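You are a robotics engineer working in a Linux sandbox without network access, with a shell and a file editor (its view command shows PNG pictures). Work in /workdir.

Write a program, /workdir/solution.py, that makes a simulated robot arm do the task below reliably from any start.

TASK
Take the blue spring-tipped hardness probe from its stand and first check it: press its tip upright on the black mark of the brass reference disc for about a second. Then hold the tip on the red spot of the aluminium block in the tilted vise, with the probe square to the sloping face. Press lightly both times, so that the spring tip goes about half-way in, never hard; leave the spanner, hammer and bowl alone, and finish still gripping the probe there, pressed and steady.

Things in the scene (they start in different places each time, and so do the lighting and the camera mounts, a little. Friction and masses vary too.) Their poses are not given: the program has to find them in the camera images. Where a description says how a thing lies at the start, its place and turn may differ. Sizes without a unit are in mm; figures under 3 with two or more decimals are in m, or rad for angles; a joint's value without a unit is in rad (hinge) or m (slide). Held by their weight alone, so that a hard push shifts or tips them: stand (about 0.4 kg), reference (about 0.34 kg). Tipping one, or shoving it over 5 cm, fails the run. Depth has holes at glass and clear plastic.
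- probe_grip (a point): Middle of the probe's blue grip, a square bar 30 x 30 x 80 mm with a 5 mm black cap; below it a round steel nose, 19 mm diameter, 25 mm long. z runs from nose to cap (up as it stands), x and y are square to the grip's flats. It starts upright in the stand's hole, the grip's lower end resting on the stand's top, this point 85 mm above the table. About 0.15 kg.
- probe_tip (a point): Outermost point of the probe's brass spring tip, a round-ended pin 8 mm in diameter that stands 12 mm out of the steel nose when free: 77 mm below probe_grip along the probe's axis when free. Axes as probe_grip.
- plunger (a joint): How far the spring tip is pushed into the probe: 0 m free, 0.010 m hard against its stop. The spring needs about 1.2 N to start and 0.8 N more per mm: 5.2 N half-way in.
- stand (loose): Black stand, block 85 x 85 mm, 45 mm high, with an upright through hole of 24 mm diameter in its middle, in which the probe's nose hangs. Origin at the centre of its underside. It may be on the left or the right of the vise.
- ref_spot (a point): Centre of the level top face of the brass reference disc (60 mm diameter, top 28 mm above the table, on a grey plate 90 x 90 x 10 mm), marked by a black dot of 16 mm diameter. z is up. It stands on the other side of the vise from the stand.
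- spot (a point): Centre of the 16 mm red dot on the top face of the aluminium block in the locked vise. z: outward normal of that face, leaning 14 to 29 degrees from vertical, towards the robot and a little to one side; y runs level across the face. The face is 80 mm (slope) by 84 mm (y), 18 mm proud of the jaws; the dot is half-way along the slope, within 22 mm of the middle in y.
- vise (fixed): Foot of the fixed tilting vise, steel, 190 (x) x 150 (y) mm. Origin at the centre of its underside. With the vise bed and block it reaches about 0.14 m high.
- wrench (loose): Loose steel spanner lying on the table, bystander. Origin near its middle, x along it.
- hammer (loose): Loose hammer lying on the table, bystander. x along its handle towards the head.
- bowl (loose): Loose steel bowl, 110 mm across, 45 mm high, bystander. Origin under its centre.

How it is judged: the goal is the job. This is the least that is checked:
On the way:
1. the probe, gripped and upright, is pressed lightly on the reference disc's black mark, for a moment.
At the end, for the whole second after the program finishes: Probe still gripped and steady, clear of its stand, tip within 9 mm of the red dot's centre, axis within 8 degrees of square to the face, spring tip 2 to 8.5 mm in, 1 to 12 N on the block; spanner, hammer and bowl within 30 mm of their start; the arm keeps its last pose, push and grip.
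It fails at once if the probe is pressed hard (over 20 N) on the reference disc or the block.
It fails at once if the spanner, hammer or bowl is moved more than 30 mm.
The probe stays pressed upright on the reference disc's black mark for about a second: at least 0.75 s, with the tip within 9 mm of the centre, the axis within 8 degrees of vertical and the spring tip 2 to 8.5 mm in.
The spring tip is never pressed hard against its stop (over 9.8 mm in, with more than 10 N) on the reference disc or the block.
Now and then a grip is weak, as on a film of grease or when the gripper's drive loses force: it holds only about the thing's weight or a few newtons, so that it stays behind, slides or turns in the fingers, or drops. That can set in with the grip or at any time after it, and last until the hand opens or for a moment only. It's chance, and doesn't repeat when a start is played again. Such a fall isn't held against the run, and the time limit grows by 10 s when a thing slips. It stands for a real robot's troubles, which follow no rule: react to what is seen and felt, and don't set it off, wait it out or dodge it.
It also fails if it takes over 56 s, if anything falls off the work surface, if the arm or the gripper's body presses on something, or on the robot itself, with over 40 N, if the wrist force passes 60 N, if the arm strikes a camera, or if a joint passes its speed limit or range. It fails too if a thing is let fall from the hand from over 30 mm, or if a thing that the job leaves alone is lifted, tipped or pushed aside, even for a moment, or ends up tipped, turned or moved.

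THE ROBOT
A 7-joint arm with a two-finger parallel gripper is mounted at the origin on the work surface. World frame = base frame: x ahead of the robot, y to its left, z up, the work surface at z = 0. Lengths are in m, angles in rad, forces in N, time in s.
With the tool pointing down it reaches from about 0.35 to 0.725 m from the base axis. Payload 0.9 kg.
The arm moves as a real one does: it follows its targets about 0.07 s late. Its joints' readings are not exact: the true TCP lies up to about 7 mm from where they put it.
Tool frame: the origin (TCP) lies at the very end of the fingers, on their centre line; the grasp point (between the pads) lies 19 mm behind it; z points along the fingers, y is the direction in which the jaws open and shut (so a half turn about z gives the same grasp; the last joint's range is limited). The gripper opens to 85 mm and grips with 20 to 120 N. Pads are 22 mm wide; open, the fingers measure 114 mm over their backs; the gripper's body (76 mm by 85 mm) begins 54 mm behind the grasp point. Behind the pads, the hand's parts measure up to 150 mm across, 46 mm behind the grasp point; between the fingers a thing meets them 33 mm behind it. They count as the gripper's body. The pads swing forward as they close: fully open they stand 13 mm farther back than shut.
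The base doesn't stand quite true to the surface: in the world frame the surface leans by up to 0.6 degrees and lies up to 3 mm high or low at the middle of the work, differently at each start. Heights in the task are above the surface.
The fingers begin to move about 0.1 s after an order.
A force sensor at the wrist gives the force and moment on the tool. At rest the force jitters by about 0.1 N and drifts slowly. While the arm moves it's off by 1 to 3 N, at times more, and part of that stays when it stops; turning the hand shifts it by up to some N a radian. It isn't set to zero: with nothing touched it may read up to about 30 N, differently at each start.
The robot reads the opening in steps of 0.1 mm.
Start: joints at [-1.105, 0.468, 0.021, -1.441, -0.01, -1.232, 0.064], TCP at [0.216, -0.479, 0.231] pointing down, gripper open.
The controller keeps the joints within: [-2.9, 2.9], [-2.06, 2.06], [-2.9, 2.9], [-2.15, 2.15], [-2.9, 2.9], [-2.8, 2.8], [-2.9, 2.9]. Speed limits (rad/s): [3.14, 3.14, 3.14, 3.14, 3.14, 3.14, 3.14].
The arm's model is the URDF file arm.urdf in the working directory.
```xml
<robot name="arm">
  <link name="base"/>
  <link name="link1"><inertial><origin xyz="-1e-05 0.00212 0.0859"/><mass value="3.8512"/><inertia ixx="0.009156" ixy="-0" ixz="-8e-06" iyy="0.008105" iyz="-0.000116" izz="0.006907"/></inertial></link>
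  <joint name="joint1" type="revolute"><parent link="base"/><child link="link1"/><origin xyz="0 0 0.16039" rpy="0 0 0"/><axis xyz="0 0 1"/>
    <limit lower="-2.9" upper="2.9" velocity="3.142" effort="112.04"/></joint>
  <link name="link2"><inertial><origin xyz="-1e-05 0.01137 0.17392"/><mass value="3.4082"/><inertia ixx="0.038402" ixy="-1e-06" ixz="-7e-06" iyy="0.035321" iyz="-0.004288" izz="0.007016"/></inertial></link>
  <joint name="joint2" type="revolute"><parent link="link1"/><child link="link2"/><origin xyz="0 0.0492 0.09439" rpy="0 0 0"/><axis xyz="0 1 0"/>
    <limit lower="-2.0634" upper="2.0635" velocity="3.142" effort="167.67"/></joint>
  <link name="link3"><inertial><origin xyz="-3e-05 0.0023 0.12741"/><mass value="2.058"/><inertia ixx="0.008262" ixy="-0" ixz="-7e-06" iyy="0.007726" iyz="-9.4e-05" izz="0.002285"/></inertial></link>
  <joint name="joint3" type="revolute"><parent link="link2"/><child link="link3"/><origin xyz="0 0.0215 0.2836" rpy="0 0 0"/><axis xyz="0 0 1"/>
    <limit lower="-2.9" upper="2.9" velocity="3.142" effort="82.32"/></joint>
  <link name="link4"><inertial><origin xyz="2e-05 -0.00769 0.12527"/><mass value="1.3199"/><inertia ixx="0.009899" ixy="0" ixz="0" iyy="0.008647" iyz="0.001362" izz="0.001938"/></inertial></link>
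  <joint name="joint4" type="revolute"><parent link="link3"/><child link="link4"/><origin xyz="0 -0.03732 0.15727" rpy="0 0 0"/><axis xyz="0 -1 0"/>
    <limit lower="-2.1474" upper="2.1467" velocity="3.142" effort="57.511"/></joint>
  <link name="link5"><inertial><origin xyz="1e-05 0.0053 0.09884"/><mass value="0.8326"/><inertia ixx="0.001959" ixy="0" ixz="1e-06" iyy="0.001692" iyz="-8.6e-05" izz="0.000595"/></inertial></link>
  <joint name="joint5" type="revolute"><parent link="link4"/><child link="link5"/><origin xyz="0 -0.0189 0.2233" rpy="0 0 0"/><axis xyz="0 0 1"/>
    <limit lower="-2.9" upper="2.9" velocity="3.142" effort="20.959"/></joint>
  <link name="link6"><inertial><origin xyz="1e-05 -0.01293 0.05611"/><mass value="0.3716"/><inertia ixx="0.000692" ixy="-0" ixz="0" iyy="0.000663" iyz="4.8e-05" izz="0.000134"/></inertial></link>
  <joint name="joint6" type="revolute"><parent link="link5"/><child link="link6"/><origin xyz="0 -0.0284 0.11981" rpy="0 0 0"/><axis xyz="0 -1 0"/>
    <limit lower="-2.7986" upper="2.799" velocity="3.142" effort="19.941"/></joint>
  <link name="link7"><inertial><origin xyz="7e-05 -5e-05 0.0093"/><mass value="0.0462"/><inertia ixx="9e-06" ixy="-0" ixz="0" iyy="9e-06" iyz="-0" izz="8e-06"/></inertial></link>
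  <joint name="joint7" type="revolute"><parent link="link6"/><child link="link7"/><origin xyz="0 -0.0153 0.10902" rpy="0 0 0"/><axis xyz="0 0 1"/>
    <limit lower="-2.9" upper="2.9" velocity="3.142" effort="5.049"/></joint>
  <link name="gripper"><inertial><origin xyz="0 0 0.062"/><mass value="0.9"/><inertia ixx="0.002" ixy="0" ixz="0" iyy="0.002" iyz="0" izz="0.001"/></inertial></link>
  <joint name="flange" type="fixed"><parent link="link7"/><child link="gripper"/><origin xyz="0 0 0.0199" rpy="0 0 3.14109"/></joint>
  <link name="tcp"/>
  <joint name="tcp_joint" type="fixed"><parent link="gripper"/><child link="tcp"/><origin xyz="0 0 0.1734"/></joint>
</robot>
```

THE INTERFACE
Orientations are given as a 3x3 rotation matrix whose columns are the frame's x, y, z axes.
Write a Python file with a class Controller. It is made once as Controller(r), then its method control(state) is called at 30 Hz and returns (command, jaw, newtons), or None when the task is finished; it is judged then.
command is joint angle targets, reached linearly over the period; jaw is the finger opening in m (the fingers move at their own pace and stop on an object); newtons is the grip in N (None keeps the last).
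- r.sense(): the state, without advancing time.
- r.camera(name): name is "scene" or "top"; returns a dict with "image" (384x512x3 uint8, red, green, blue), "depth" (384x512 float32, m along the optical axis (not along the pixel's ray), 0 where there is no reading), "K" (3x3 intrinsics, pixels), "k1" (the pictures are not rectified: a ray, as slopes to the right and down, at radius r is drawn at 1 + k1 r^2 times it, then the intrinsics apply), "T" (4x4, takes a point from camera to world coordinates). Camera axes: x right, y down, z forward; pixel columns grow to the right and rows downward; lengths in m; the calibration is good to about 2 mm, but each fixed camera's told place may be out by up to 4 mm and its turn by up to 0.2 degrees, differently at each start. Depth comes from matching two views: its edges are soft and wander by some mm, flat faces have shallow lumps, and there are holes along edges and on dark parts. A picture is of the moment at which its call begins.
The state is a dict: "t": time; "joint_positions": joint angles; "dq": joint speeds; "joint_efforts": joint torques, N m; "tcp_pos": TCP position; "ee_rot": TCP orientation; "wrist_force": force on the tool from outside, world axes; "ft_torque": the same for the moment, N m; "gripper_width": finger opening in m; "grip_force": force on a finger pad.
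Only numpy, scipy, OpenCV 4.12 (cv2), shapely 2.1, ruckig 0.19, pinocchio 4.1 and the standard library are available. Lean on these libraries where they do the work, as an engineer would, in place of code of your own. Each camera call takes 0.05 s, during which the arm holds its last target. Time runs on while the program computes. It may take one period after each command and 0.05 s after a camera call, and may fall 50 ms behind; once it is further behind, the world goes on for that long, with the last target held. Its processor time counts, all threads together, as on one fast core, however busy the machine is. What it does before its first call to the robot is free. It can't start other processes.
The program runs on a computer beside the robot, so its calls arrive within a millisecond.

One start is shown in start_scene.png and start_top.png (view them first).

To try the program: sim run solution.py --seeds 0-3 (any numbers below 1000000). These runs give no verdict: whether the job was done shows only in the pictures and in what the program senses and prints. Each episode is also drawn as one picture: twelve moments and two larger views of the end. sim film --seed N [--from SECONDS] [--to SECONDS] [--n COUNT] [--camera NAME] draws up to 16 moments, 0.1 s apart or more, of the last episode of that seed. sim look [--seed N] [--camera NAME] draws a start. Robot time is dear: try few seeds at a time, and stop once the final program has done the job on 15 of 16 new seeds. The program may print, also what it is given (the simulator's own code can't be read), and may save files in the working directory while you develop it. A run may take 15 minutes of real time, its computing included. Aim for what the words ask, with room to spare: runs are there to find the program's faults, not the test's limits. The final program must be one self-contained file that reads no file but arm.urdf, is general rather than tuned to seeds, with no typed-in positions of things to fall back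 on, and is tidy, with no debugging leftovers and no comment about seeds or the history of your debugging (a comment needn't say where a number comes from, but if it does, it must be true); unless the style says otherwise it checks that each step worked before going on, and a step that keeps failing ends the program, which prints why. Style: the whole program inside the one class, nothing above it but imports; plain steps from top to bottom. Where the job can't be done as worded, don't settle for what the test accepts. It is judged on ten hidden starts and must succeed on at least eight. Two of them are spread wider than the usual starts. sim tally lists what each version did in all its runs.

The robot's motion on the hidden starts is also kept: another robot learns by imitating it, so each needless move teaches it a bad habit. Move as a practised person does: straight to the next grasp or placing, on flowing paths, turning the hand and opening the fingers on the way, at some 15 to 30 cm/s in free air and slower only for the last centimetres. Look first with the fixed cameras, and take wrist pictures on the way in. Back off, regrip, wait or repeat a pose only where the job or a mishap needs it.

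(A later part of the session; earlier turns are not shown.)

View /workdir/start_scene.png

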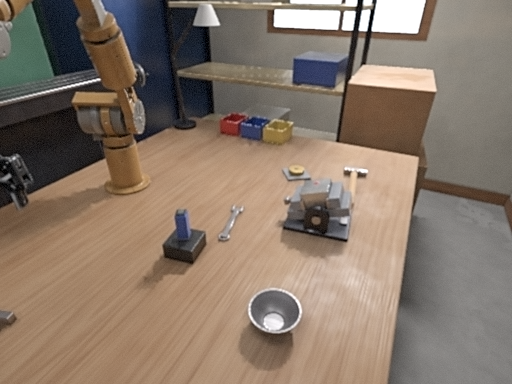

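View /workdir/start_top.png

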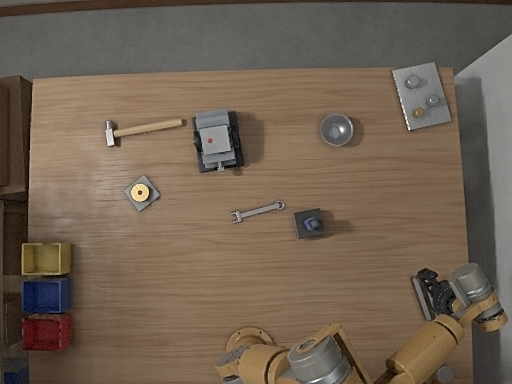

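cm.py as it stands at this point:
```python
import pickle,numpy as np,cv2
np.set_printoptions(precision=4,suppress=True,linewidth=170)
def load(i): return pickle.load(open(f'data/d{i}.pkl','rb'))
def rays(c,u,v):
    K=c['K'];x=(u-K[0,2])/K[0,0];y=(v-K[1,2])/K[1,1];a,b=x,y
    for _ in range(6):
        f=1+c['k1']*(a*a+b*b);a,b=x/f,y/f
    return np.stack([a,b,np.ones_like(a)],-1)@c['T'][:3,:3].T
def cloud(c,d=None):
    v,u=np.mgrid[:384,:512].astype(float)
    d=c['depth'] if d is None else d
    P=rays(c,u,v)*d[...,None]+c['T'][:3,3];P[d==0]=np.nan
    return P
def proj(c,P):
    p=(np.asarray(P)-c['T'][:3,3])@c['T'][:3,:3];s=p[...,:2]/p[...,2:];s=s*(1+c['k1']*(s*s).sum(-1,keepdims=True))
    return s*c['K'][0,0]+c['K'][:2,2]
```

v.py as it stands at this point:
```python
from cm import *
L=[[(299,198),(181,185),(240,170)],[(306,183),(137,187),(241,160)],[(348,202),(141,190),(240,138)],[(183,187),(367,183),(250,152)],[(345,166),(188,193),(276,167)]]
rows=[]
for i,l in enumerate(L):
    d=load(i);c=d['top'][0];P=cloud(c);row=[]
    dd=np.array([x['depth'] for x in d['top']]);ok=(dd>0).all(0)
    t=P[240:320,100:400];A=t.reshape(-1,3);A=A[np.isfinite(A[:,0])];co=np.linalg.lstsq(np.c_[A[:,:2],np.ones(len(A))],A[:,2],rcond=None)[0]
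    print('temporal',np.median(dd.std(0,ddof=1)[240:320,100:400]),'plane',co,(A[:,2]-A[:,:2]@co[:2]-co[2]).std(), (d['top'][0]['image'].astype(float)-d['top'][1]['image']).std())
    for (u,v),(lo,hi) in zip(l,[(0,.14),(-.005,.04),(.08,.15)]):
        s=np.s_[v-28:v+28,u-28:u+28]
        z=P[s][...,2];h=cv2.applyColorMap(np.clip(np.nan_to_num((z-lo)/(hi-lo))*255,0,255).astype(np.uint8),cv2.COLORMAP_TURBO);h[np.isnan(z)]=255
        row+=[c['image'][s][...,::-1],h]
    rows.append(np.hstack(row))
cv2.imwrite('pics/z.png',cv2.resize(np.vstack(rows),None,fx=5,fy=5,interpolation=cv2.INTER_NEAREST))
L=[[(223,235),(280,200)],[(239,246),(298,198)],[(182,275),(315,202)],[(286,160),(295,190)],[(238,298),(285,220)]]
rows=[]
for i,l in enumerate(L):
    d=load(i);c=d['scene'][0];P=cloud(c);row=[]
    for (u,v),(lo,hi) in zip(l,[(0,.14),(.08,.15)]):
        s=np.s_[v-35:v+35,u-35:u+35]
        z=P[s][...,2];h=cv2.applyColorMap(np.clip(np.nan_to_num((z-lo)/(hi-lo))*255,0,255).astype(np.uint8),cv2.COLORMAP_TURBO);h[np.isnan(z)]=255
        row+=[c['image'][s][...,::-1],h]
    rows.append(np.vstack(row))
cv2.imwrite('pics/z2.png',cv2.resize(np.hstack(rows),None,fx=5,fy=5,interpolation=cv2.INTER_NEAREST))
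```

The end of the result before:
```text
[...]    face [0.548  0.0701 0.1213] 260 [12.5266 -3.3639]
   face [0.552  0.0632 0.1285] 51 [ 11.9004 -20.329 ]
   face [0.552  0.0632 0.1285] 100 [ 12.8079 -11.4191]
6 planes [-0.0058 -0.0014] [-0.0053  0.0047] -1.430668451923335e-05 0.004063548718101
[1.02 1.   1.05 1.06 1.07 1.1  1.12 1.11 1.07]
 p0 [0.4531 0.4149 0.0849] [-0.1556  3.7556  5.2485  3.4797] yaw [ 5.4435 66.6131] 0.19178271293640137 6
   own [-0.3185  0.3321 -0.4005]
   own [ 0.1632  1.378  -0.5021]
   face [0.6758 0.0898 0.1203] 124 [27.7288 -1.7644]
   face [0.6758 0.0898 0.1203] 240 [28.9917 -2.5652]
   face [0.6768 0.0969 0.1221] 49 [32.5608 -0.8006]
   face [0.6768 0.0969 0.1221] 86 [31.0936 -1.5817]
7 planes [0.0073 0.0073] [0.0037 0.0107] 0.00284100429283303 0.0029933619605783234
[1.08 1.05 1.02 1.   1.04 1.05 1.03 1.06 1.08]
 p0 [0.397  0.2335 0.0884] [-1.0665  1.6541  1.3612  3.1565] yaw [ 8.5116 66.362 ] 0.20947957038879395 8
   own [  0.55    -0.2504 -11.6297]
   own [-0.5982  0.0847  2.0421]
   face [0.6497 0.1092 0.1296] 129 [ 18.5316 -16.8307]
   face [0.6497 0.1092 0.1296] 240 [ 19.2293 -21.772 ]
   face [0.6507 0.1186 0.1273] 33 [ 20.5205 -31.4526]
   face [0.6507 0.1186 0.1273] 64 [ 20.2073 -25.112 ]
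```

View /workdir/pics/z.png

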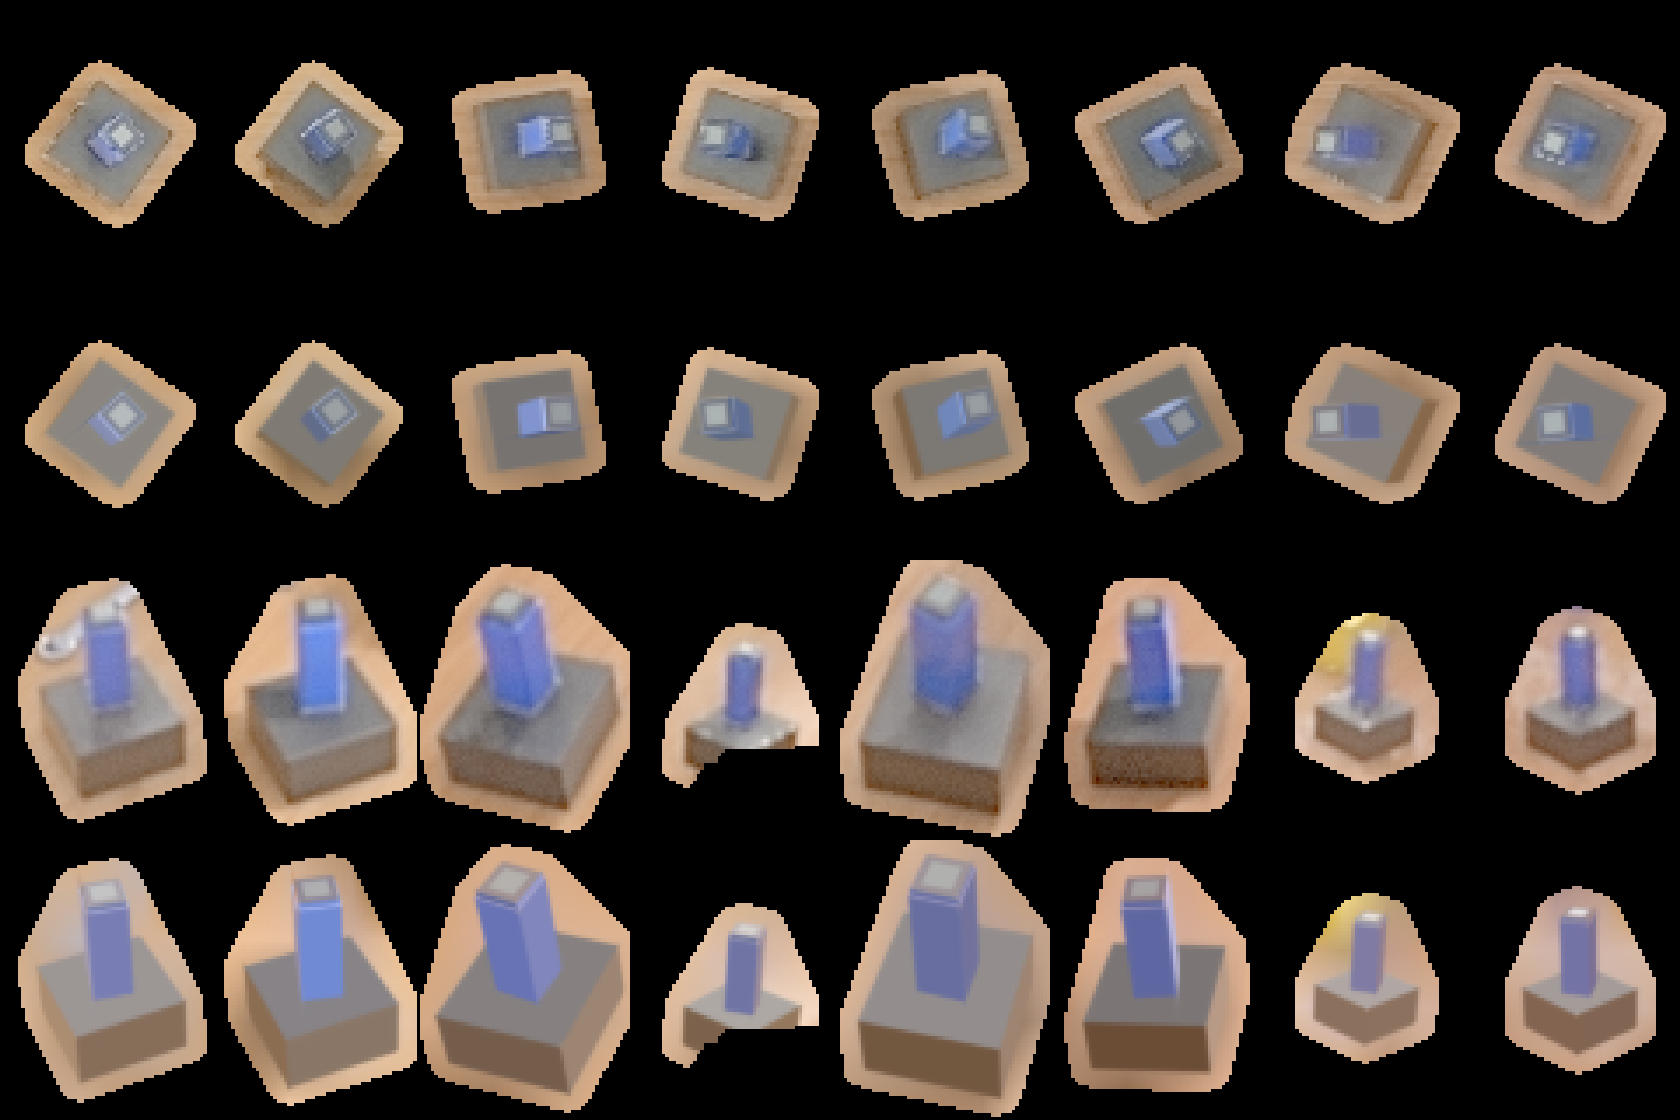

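```bash
cd /workdir; cat > draft.py <<'E'
import cv2
import numpy as np
import pinocchio as pin
import ruckig
from scipy import ndimage
from scipy.spatial.transform import Rotation


class Controller:
    DT = 1 / 30
    UP = np.array([0., 0., 1.])
    CUBE = np.array([np.roll(np.c_[np.array([[-1, -1], [1, -1], [1, 1], [-1, 1]])[::s], np.full(4, s)], a, 1)
                     for a in range(3) for s in (1, -1)]) / 2

    def __init__(self, r):
        cv2.setNumThreads(1)
        self.r = r
        self.model = pin.buildModelFromUrdf("arm.urdf")
        self.data = self.model.createData()
        self.tcp = self.model.getFrameId("tcp")
        self.jaw, self.newtons = 0.085, 60
        self.q = None
        self.steps = self.job()

    def control(self, state):
        self.state = state
        if self.q is None:
            self.q = np.array(state["joint_positions"])
        try:
            next(self.steps)
        except StopIteration:
            return None
        return self.q.copy(), self.jaw, self.newtons

    def fk(self, q):
        pin.framesForwardKinematics(self.model, self.data, q)
        return self.data.oMf[self.tcp].copy()

    def ik(self, pose, q):
        for _ in range(4):
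            now = self.fk(q)
            err = np.r_[pose.translation - now.translation, pin.log3(pose.rotation @ now.rotation.T)]
            J = pin.computeFrameJacobian(self.model, self.data, q, self.tcp, pin.LOCAL_WORLD_ALIGNED)
            W = np.array([1, 1, .1, 1, 1, 1, 1])
            q = q + W * (J.T @ np.linalg.solve(J * W @ J.T + 1e-5 * np.eye(6), err))
        return q

    def move(self, goal, via=(), speed=0.28, turn=(0., 1.)):
        start = self.fk(self.q)
        pts = np.array([start.translation, *via, goal.translation])
        for _ in range(5):
            pts = np.vstack([pts[0], np.stack([.75 * pts[:-1] + .25 * pts[1:], .25 * pts[:-1] + .75 * pts[1:]], 1).reshape(-1, 3), pts[-1]])
        arc = np.r_[0, np.cumsum(np.linalg.norm(np.diff(pts, axis=0), axis=1))]
        w = pin.log3(goal.rotation @ start.rotation.T)
        inp, tr = ruckig.InputParameter(1), ruckig.Trajectory(1)
        inp.target_position = [arc[-1]]
        inp.max_velocity, inp.max_acceleration, inp.max_jerk = [speed], [.6], [2.5]
        ruckig.Ruckig(1).calculate(inp, tr)
        for t in np.arange(self.DT, tr.duration + self.DT, self.DT):
            s = tr.at_time(min(t, tr.duration))[0][0]
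            f = np.clip((s / arc[-1] - turn[0]) / (turn[1] - turn[0]), 0, 1)
            p = np.array([np.interp(s, arc, c) for c in pts.T])
            self.q = self.ik(pin.SE3(pin.exp3(w * f * f * (3 - 2 * f)) @ start.rotation, p), self.q)
            yield

    def wait(self, t):
        for _ in range(round(t / self.DT)):
            yield

    def snap(self):
        self.r.camera('scene'); self.r.camera('top')

    def job(self):
        top, sc = [avg([self.r.camera(n) for _ in range(2)]) for n in ('top', 'scene')]
        for c in (top, sc):
            P=c['P'];r=np.hypot(P[...,0],P[...,1]);c['w']=(r>.3)&(r<.8)&(P[...,0]>.2)&(abs(P[...,1])<.56)
            A=P[c['w']&(abs(P[...,2])<.03)];c['pl']=co=plane(A[::7]);c['h']=P[...,2]-P[...,:2]@co[:2]-co[2]
        I=sc['image'];b=(I[...,2]-I[...,:2].max(2)>15)&sc['w']&(sc['h']>.05)&(sc['h']<.13)
        p0=np.median(sc['P'][b],0);k=(np.linalg.norm(top['P'][...,:2]-p0[:2],axis=2)<.05)&(top['h']>.11);p0=top['P'][k].mean(0);p0[2]=top['pl']@[*p0[:2],1]+.085
        def bx(x): return probe(p0+x[:3]/1000,Rz(x[3]/30))+[(p0+x[:3]/1000-[0,0,.0625],Rz(x[4]/60),np.array([.085,.085,.045]))]
        k=(np.linalg.norm(top['P'][...,:2]-p0[:2],axis=2)<.065)&(abs(top['h']-.045)<.008);ys=np.radians(cv2.minAreaRect(top['P'][k][:,:2].astype(np.float32))[2])
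        x=np.array([0,0,0,ys*30,ys*60,0]);lat=sc['T'][:3,0]
        sh=lambda x:x+np.r_[lat*x[5],0,0,0]
        for it in range(2):
            ft,fs=patch(top,bx(x)),patch(sc,bx(sh(x)));f=lambda x:np.r_[ft(bx(x)),fs(bx(sh(x)))]
            if it:
                cs=[(f(x+np.eye(6)[3]*a*30)**2).sum() for a in np.radians(np.arange(0,90,10))];x[3]+=np.radians(10*np.argmin(cs))*30
            x=least_squares(lambda y:f(y-100),x+100,diff_step=1e-3,max_nfev=8,ftol=1e-4).x-100
        g=p0+x[:3]/1000;yaw=x[3]/30
        I=top['image'];dog=lambda a:cv2.GaussianBlur(a,(0,0),1.5)-cv2.GaussianBlur(a,(0,0),3)
        m=ni.binary_erosion(ni.binary_closing(top['w']&(top['h']>.08)&(top['h']<.17)),iterations=4);v,u=np.unravel_index(np.argmax(dog(I[...,0]-I[...,1])*m),m.shape);sp=np.nanmean(top['P'][v-1:v+2,u-1:u+2],(0,1))
        co=plane(top['P'][np.linalg.norm(top['P']-sp,axis=2)<.026]);n=np.r_[-co[:2],1];n/=np.linalg.norm(n)
        m=ni.distance_transform_edt(ni.binary_closing(top['w']&(abs(top['h']-.028)<.009)))>6;v,u=np.unravel_index(np.argmax(-dog(I[...,0])*m),m.shape);rf=np.nanmean(top['P'][v-1:v+2,u-1:u+2],(0,1))
        print(g,rf,sp,n);self.info=(g,rf,sp,n)
        R0=Rz(np.arctan2(g[1],g[0])-self.q[0])@self.fk(self.q).rotation
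        R=max((Rz(yaw+k*np.pi/2)@np.diag([1,-1,-1.]) for k in range(4)),key=lambda R:np.trace(R@R0.T))
        U=self.UP
        self.phase='reach'
        yield from self.move(pin.SE3(R,g+U*.005),[g+U*.17,g+U*.08],turn=(0,.7))
        self.phase='close';self.jaw=0.
        yield from self.wait(1.)
        self.snap()
        self.phase='carry'
        at=lambda p,z:np.r_[p[:2],z]
        yield from self.move(pin.SE3(R,rf+U*.092),[g+U*.08,at(g,.28),at(rf,.28),rf+U*.13])
        yield from self.press(U)
        R=pin.exp3(np.cross(U,n)/np.linalg.norm(np.cross(U,n))*np.arccos(n[2]))@R
        self.phase='carry2'
        yield from self.move(pin.SE3(R,sp+n*.092),[at(rf,.29),sp+n*.17],turn=(.1,.85))
        yield from self.press(n)

    def press(self,n):
        self.phase='hover'
        yield from self.wait(.4)
        self.snap()
        yield
        f0=self.state['wrist_force']@n;P=self.fk(self.q);self.phase='press'
        for i in range(70):
            if self.state['wrist_force']@n-f0>4.4:break
            P.translation=P.translation-n*.012*self.DT;self.q=self.ik(P,self.q)
            yield
        self.phase='hold'
        yield from self.wait(1.)
        self.snap()
E
cat > log.txt <<'E'

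import pickle as _pk
_Base = Controller
class _R:
    def __init__(s, r, o): s.r, s.o = r, o
    def sense(s): return s.r.sense()
    def camera(s, n):
        st = s.r.sense(); c = s.r.camera(n); s.o._L['cam'].append((n, dict(c), st, getattr(s.o, 'phase', ''))); return c
class Controller(_Base):
    def __init__(s, r):
        s._L = {'cam': [], 'st': []}; super().__init__(_R(r, s))
    def _save(s):
        k = int(abs([c for c in s._L['cam'] if c[0]=='top'][0][1]['T'][0, 3]) * 1e7); s._L['info'] = getattr(s, 'info', None)
        _pk.dump(s._L, open(f'data/r_{k}.pkl', 'wb')); print('KEY', k, 'T', round(s.state['t'],2))
    def control(s, st):
        try: o = super().control(st)
        except Exception: s._save(); raise
        g = s.steps; names = []
        while g is not None and hasattr(g, 'gi_code'): names.append(g.gi_code.co_name); g = g.gi_yieldfrom
        s._L['st'].append((st, o, getattr(s, 'phase', '/'.join(names[1:]))))
        if o is None: s._save()
        return o
E
cat > go.sh <<'E'
#!/bin/bash
cat $1 log.txt $3 > dev.py; sim run dev.py --seeds $2 | tee last.txt
awk '/^seed/{s=$2;sub(":","",s)} /KEY/{system("mv data/r_"$2".pkl data/r"s".pkl")}' last.txt
E
chmod +x go.sh; (cat cm.py; sed -n '3,/^if __name/p' p1.py | head -n -1; cat draft.py) > d1.py; time ./go.sh d1.py 0-3; ls pics
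```

```text
seed 0: ran (15.92 s, 0.22 s of it while the program computed)
  peaks (forces smoothed over 0.04 s; joint_speed as a share of its limit): {'wrist_N': 6.15, 'joint_speed': 0.39}
  printed:
    [ 0.5005 -0.1741  0.0906] [0.5476 0.2106 0.0333] [0.5846 0.0261 0.1258] [-0.4347  0.2296  0.8708]
    KEY 4118495 T 14.52
seed 1: ran (18.72 s, 0.22 s of it while the program computed)
  peaks (forces smoothed over 0.04 s; joint_speed as a share of its limit): {'wrist_N': 6.36, 'joint_speed': 0.24}
  printed:
    [ 0.5481 -0.185   0.0769] [0.5473 0.3802 0.0263] [0.6172 0.0236 0.1192] [-0.2685 -0.0874  0.9593]
    KEY 4070104 T 17.32
seed 2: ran (17.37 s, 0.24 s of it while the program computed)
  peaks (forces smoothed over 0.04 s; joint_speed as a share of its limit): {'wrist_N': 8.77, 'joint_speed': 0.34}
  printed:
    [ 0.498  -0.3379  0.0847] [0.5254 0.3477 0.0308] [0.6869 0.0298 0.1236] [-0.3491  0.0872  0.933 ]
    KEY 4040655 T 15.97
seed 3: ran (19.77 s, 0.17 s of it while the program computed)
  peaks (forces smoothed over 0.04 s; joint_speed as a share of its limit): {'wrist_N': 14.4, 'joint_speed': 0.23}
  printed:
    [0.5106 0.2353 0.0824] [ 0.5403 -0.3779  0.0278] [0.6205 0.0175 0.1254] [-0.3133  0.0124  0.9496]
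    KEY 4070506 T 18.37
seed 0 drawn, picture: /workdir/pics/film_12_0.png
seed 1 drawn, picture: /workdir/pics/film_12_1.png
seed 2 drawn, picture: /workdir/pics/film_12_2.png
seed 3 drawn, picture: /workdir/pics/film_12_3.png
4 run
all_scene.png
all_top.png
film_12_0.png
film_12_1.png
film_12_2.png
film_12_3.png
z.png
z2.png

real	0m23.153s
user	0m0.050s
sys	0m0.010s
```

View /workdir/pics/film_12_3.png

```bash
cd /workdir; cat > pl.py <<'E'
from cm import *
import sys
rows=[]
for s in sys.argv[1:]:
    L=pickle.load(open(f'data/r{s}.pkl','rb'));S=L['st'];im=np.full((330,1800,3),255,np.uint8)
    t=np.array([x[0]['t'] for x in S]);F=np.array([x[0]['wrist_force'] for x in S]);F-=F[0];X=t/t[-1]*1790
    for k in range(-8,13,2):
        cv2.line(im,(0,200-k*15),(1800,200-k*15),(220,)*3 if k else (120,)*3);cv2.putText(im,str(k),(0,200-k*15),0,.35,0)
    for y,c in[(F[:,0],(0,0,255)),(F[:,1],(0,160,0)),(F[:,2],(255,0,0)),(np.array([x[0]['grip_force']/10 for x in S]),(0,170,220)),(np.array([x[0]['gripper_width']*1e3-36 for x in S]).clip(-8,12),(200,0,200))]:
        cv2.polylines(im,[np.c_[X,200-y*15].astype(np.int32)],False,c)
    p=None;j=0
    for x,s_ in zip(X,S):
        if s_[2]!=p:p=s_[2];j+=1;cv2.line(im,(int(x),0),(int(x),330),(180,)*3);cv2.putText(im,p[-16:],(int(x),10+j%4*10),0,.35,0)
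    cv2.putText(im,f'seed {s} T={t[-1]:.1f}',(30,300),0,.5,0);rows.append(im)
cv2.imwrite('pics/f.png',np.vstack(rows))
E
python pl.py 0 1 2 3
cat > v.py <<'E'
from cm import *
rows=[]
for s in range(4):
    L=pickle.load(open(f'data/r{s}.pkl','rb'));row=[]
    for n,c,st,ph in L['cam'][4:]:
        u,v=proj(c,st['tcp_pos']+st['ee_rot'][:,2]*.02).astype(int);im=cv2.resize(c['image'][v-42:v+42,u-36:u+36,::-1],None,fx=4,fy=4,interpolation=2)
        for d in(.045,.077):
            q=(proj(c,st['tcp_pos']+st['ee_rot'][:,2]*d)-[u-36,v-42]+.5)*4;cv2.circle(im,tuple(q.astype(int)),2,(0,255,0),-1)
        row.append(im)
    rows.append(np.hstack(row))
cv2.imwrite('pics/z.png',np.vstack(rows))
E
python v.py; for s in 0 1 2 3; do cp data/r$s.pkl data/o$s.pkl; done
```

View /workdir/pics/f.png

View /workdir/pics/z.png

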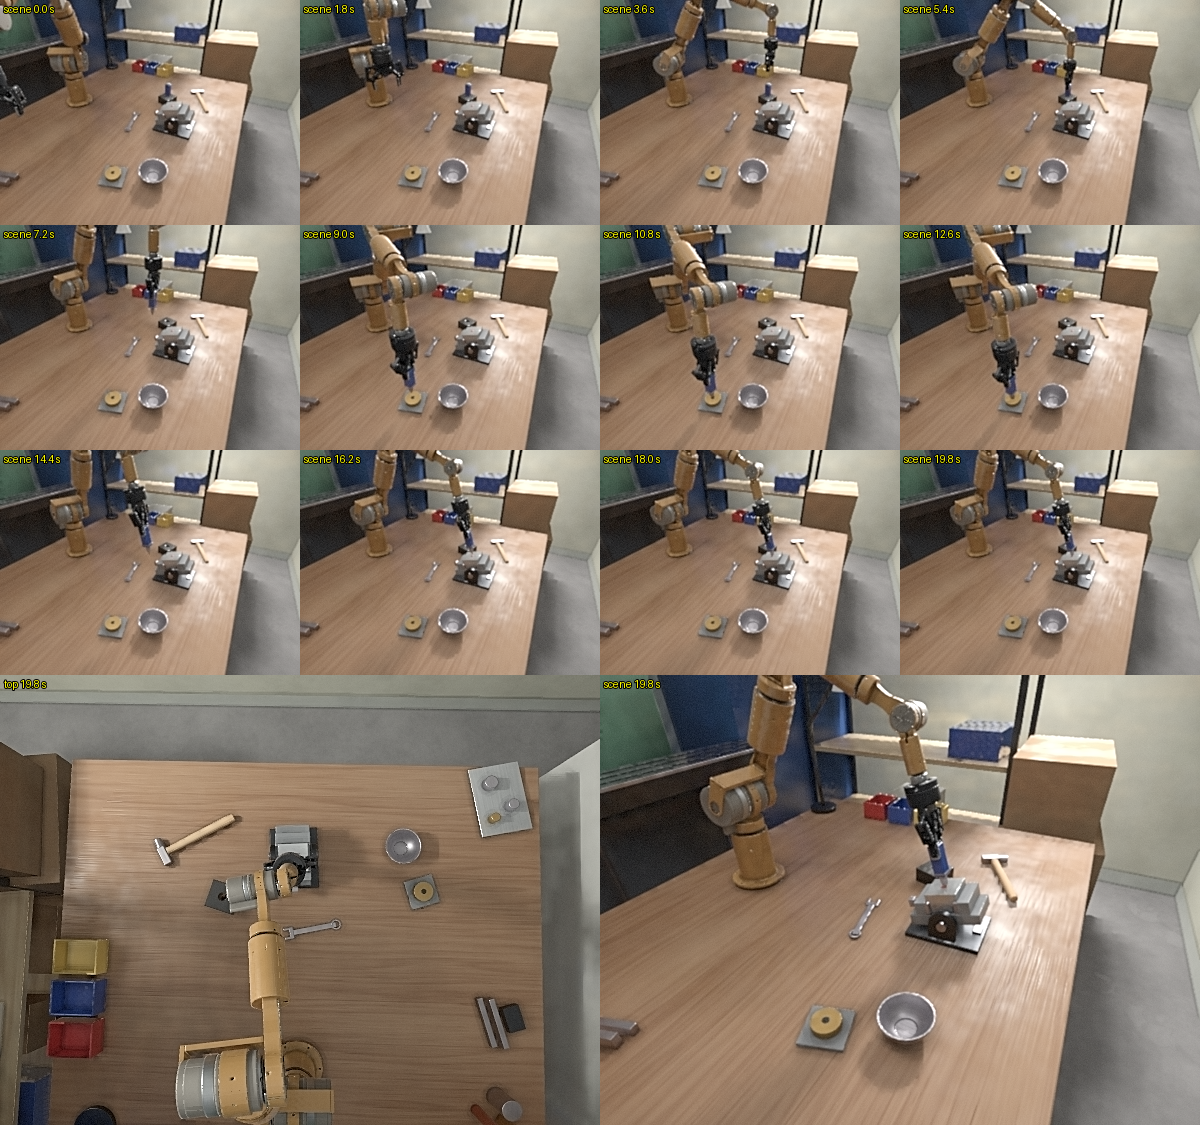

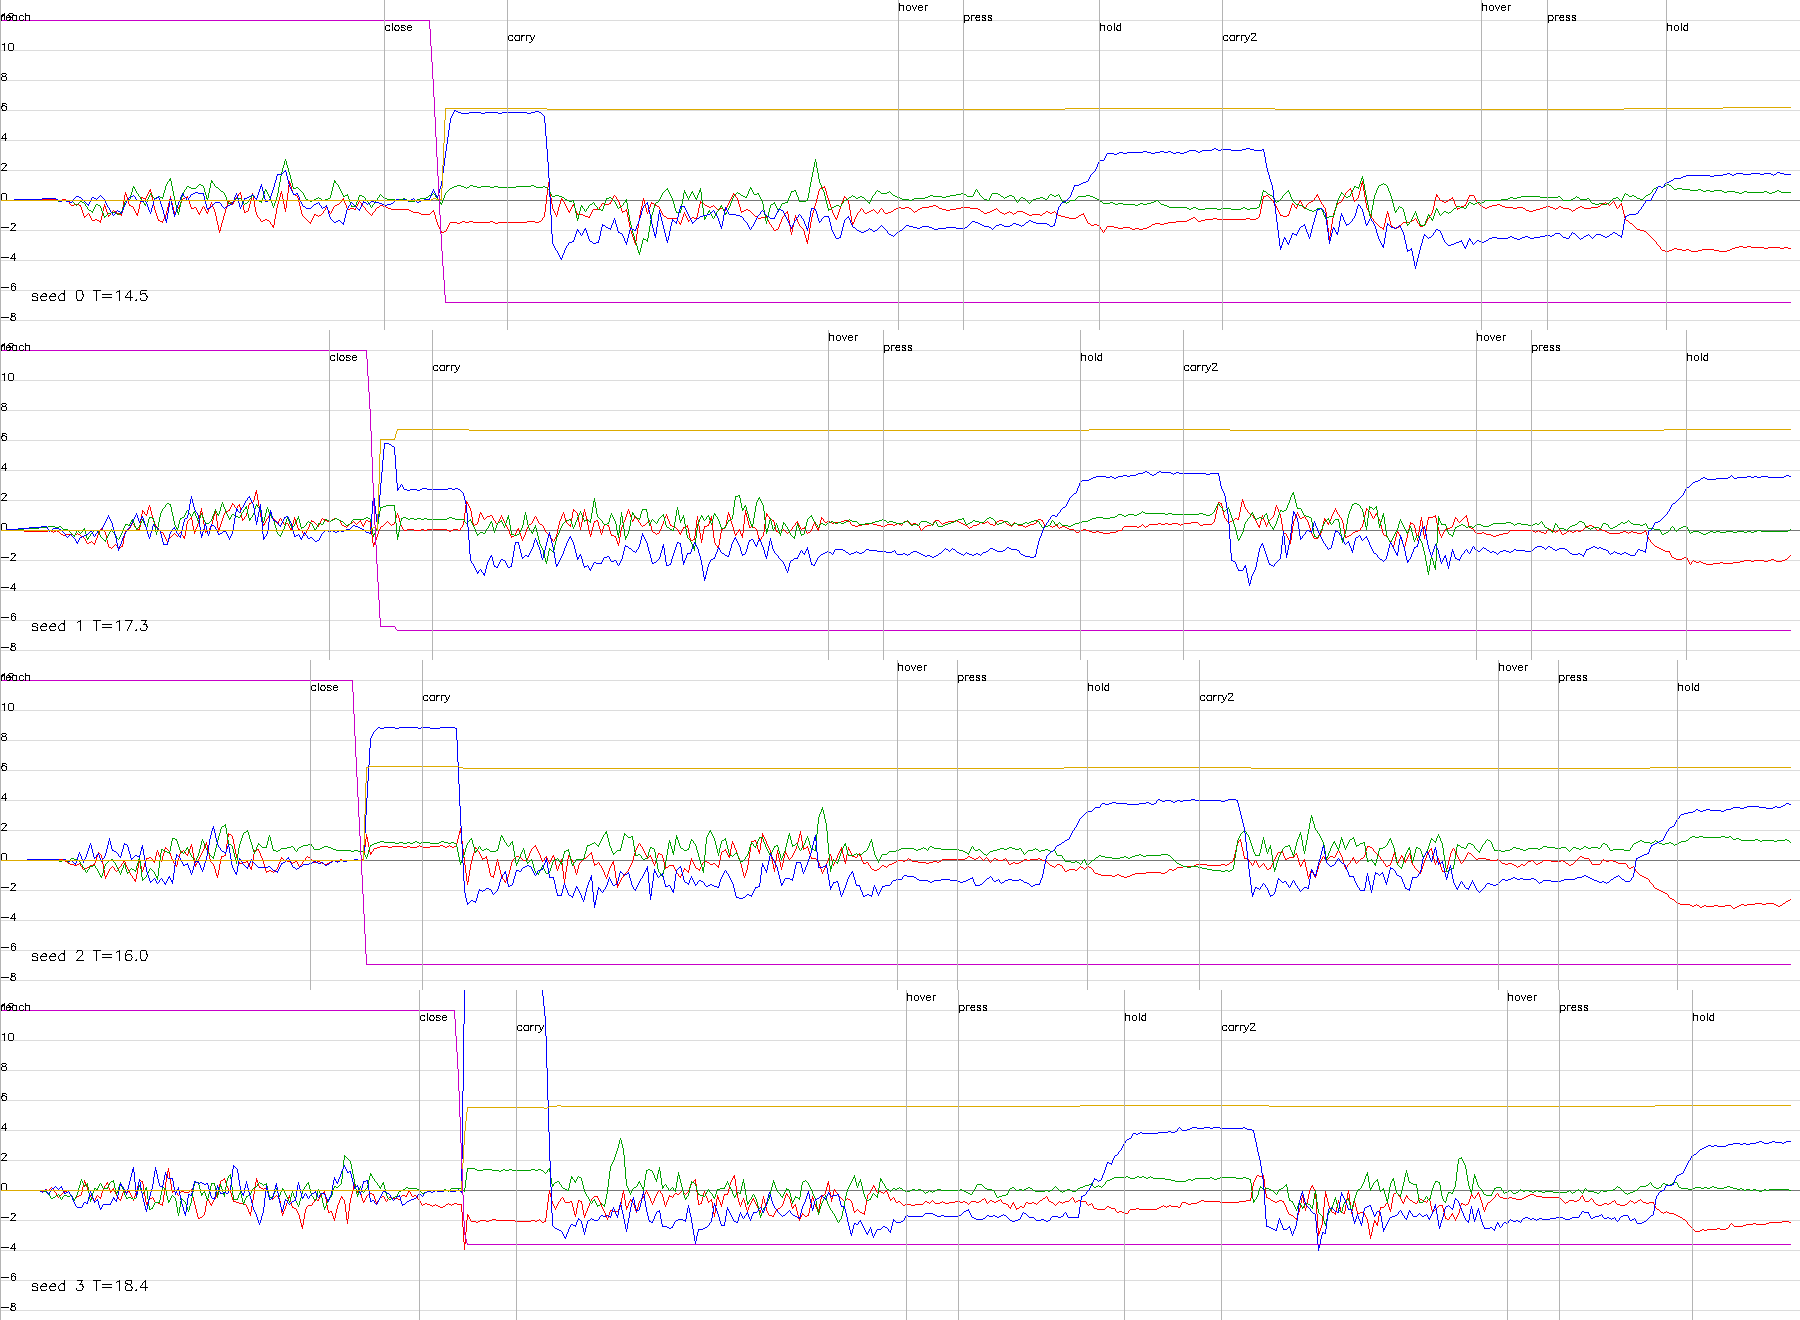

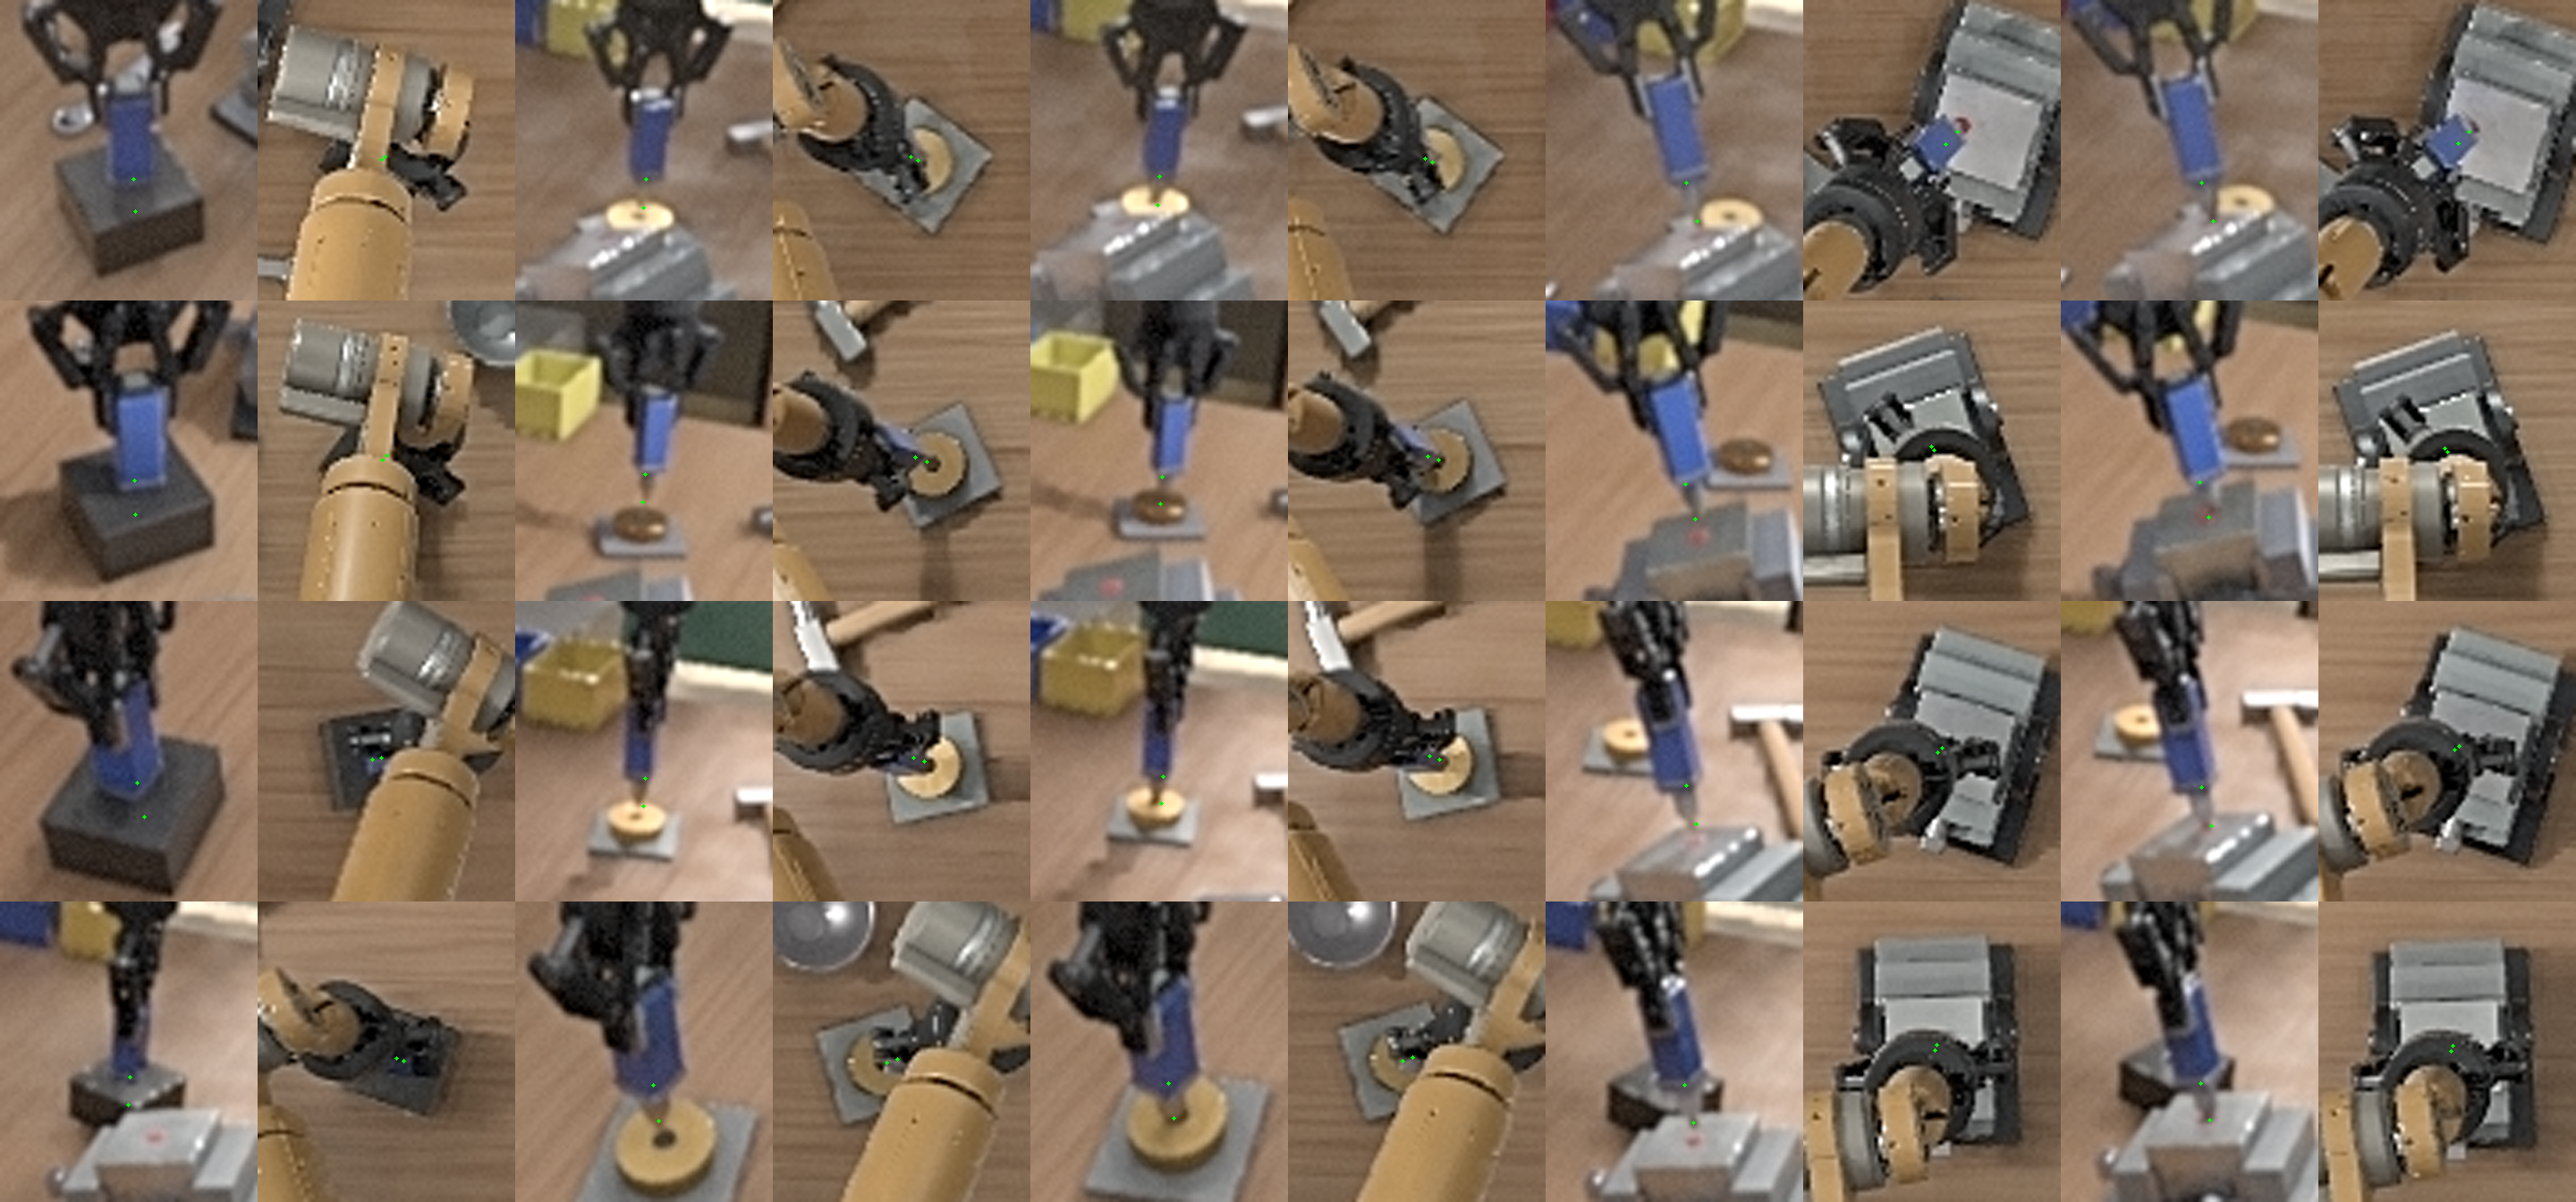

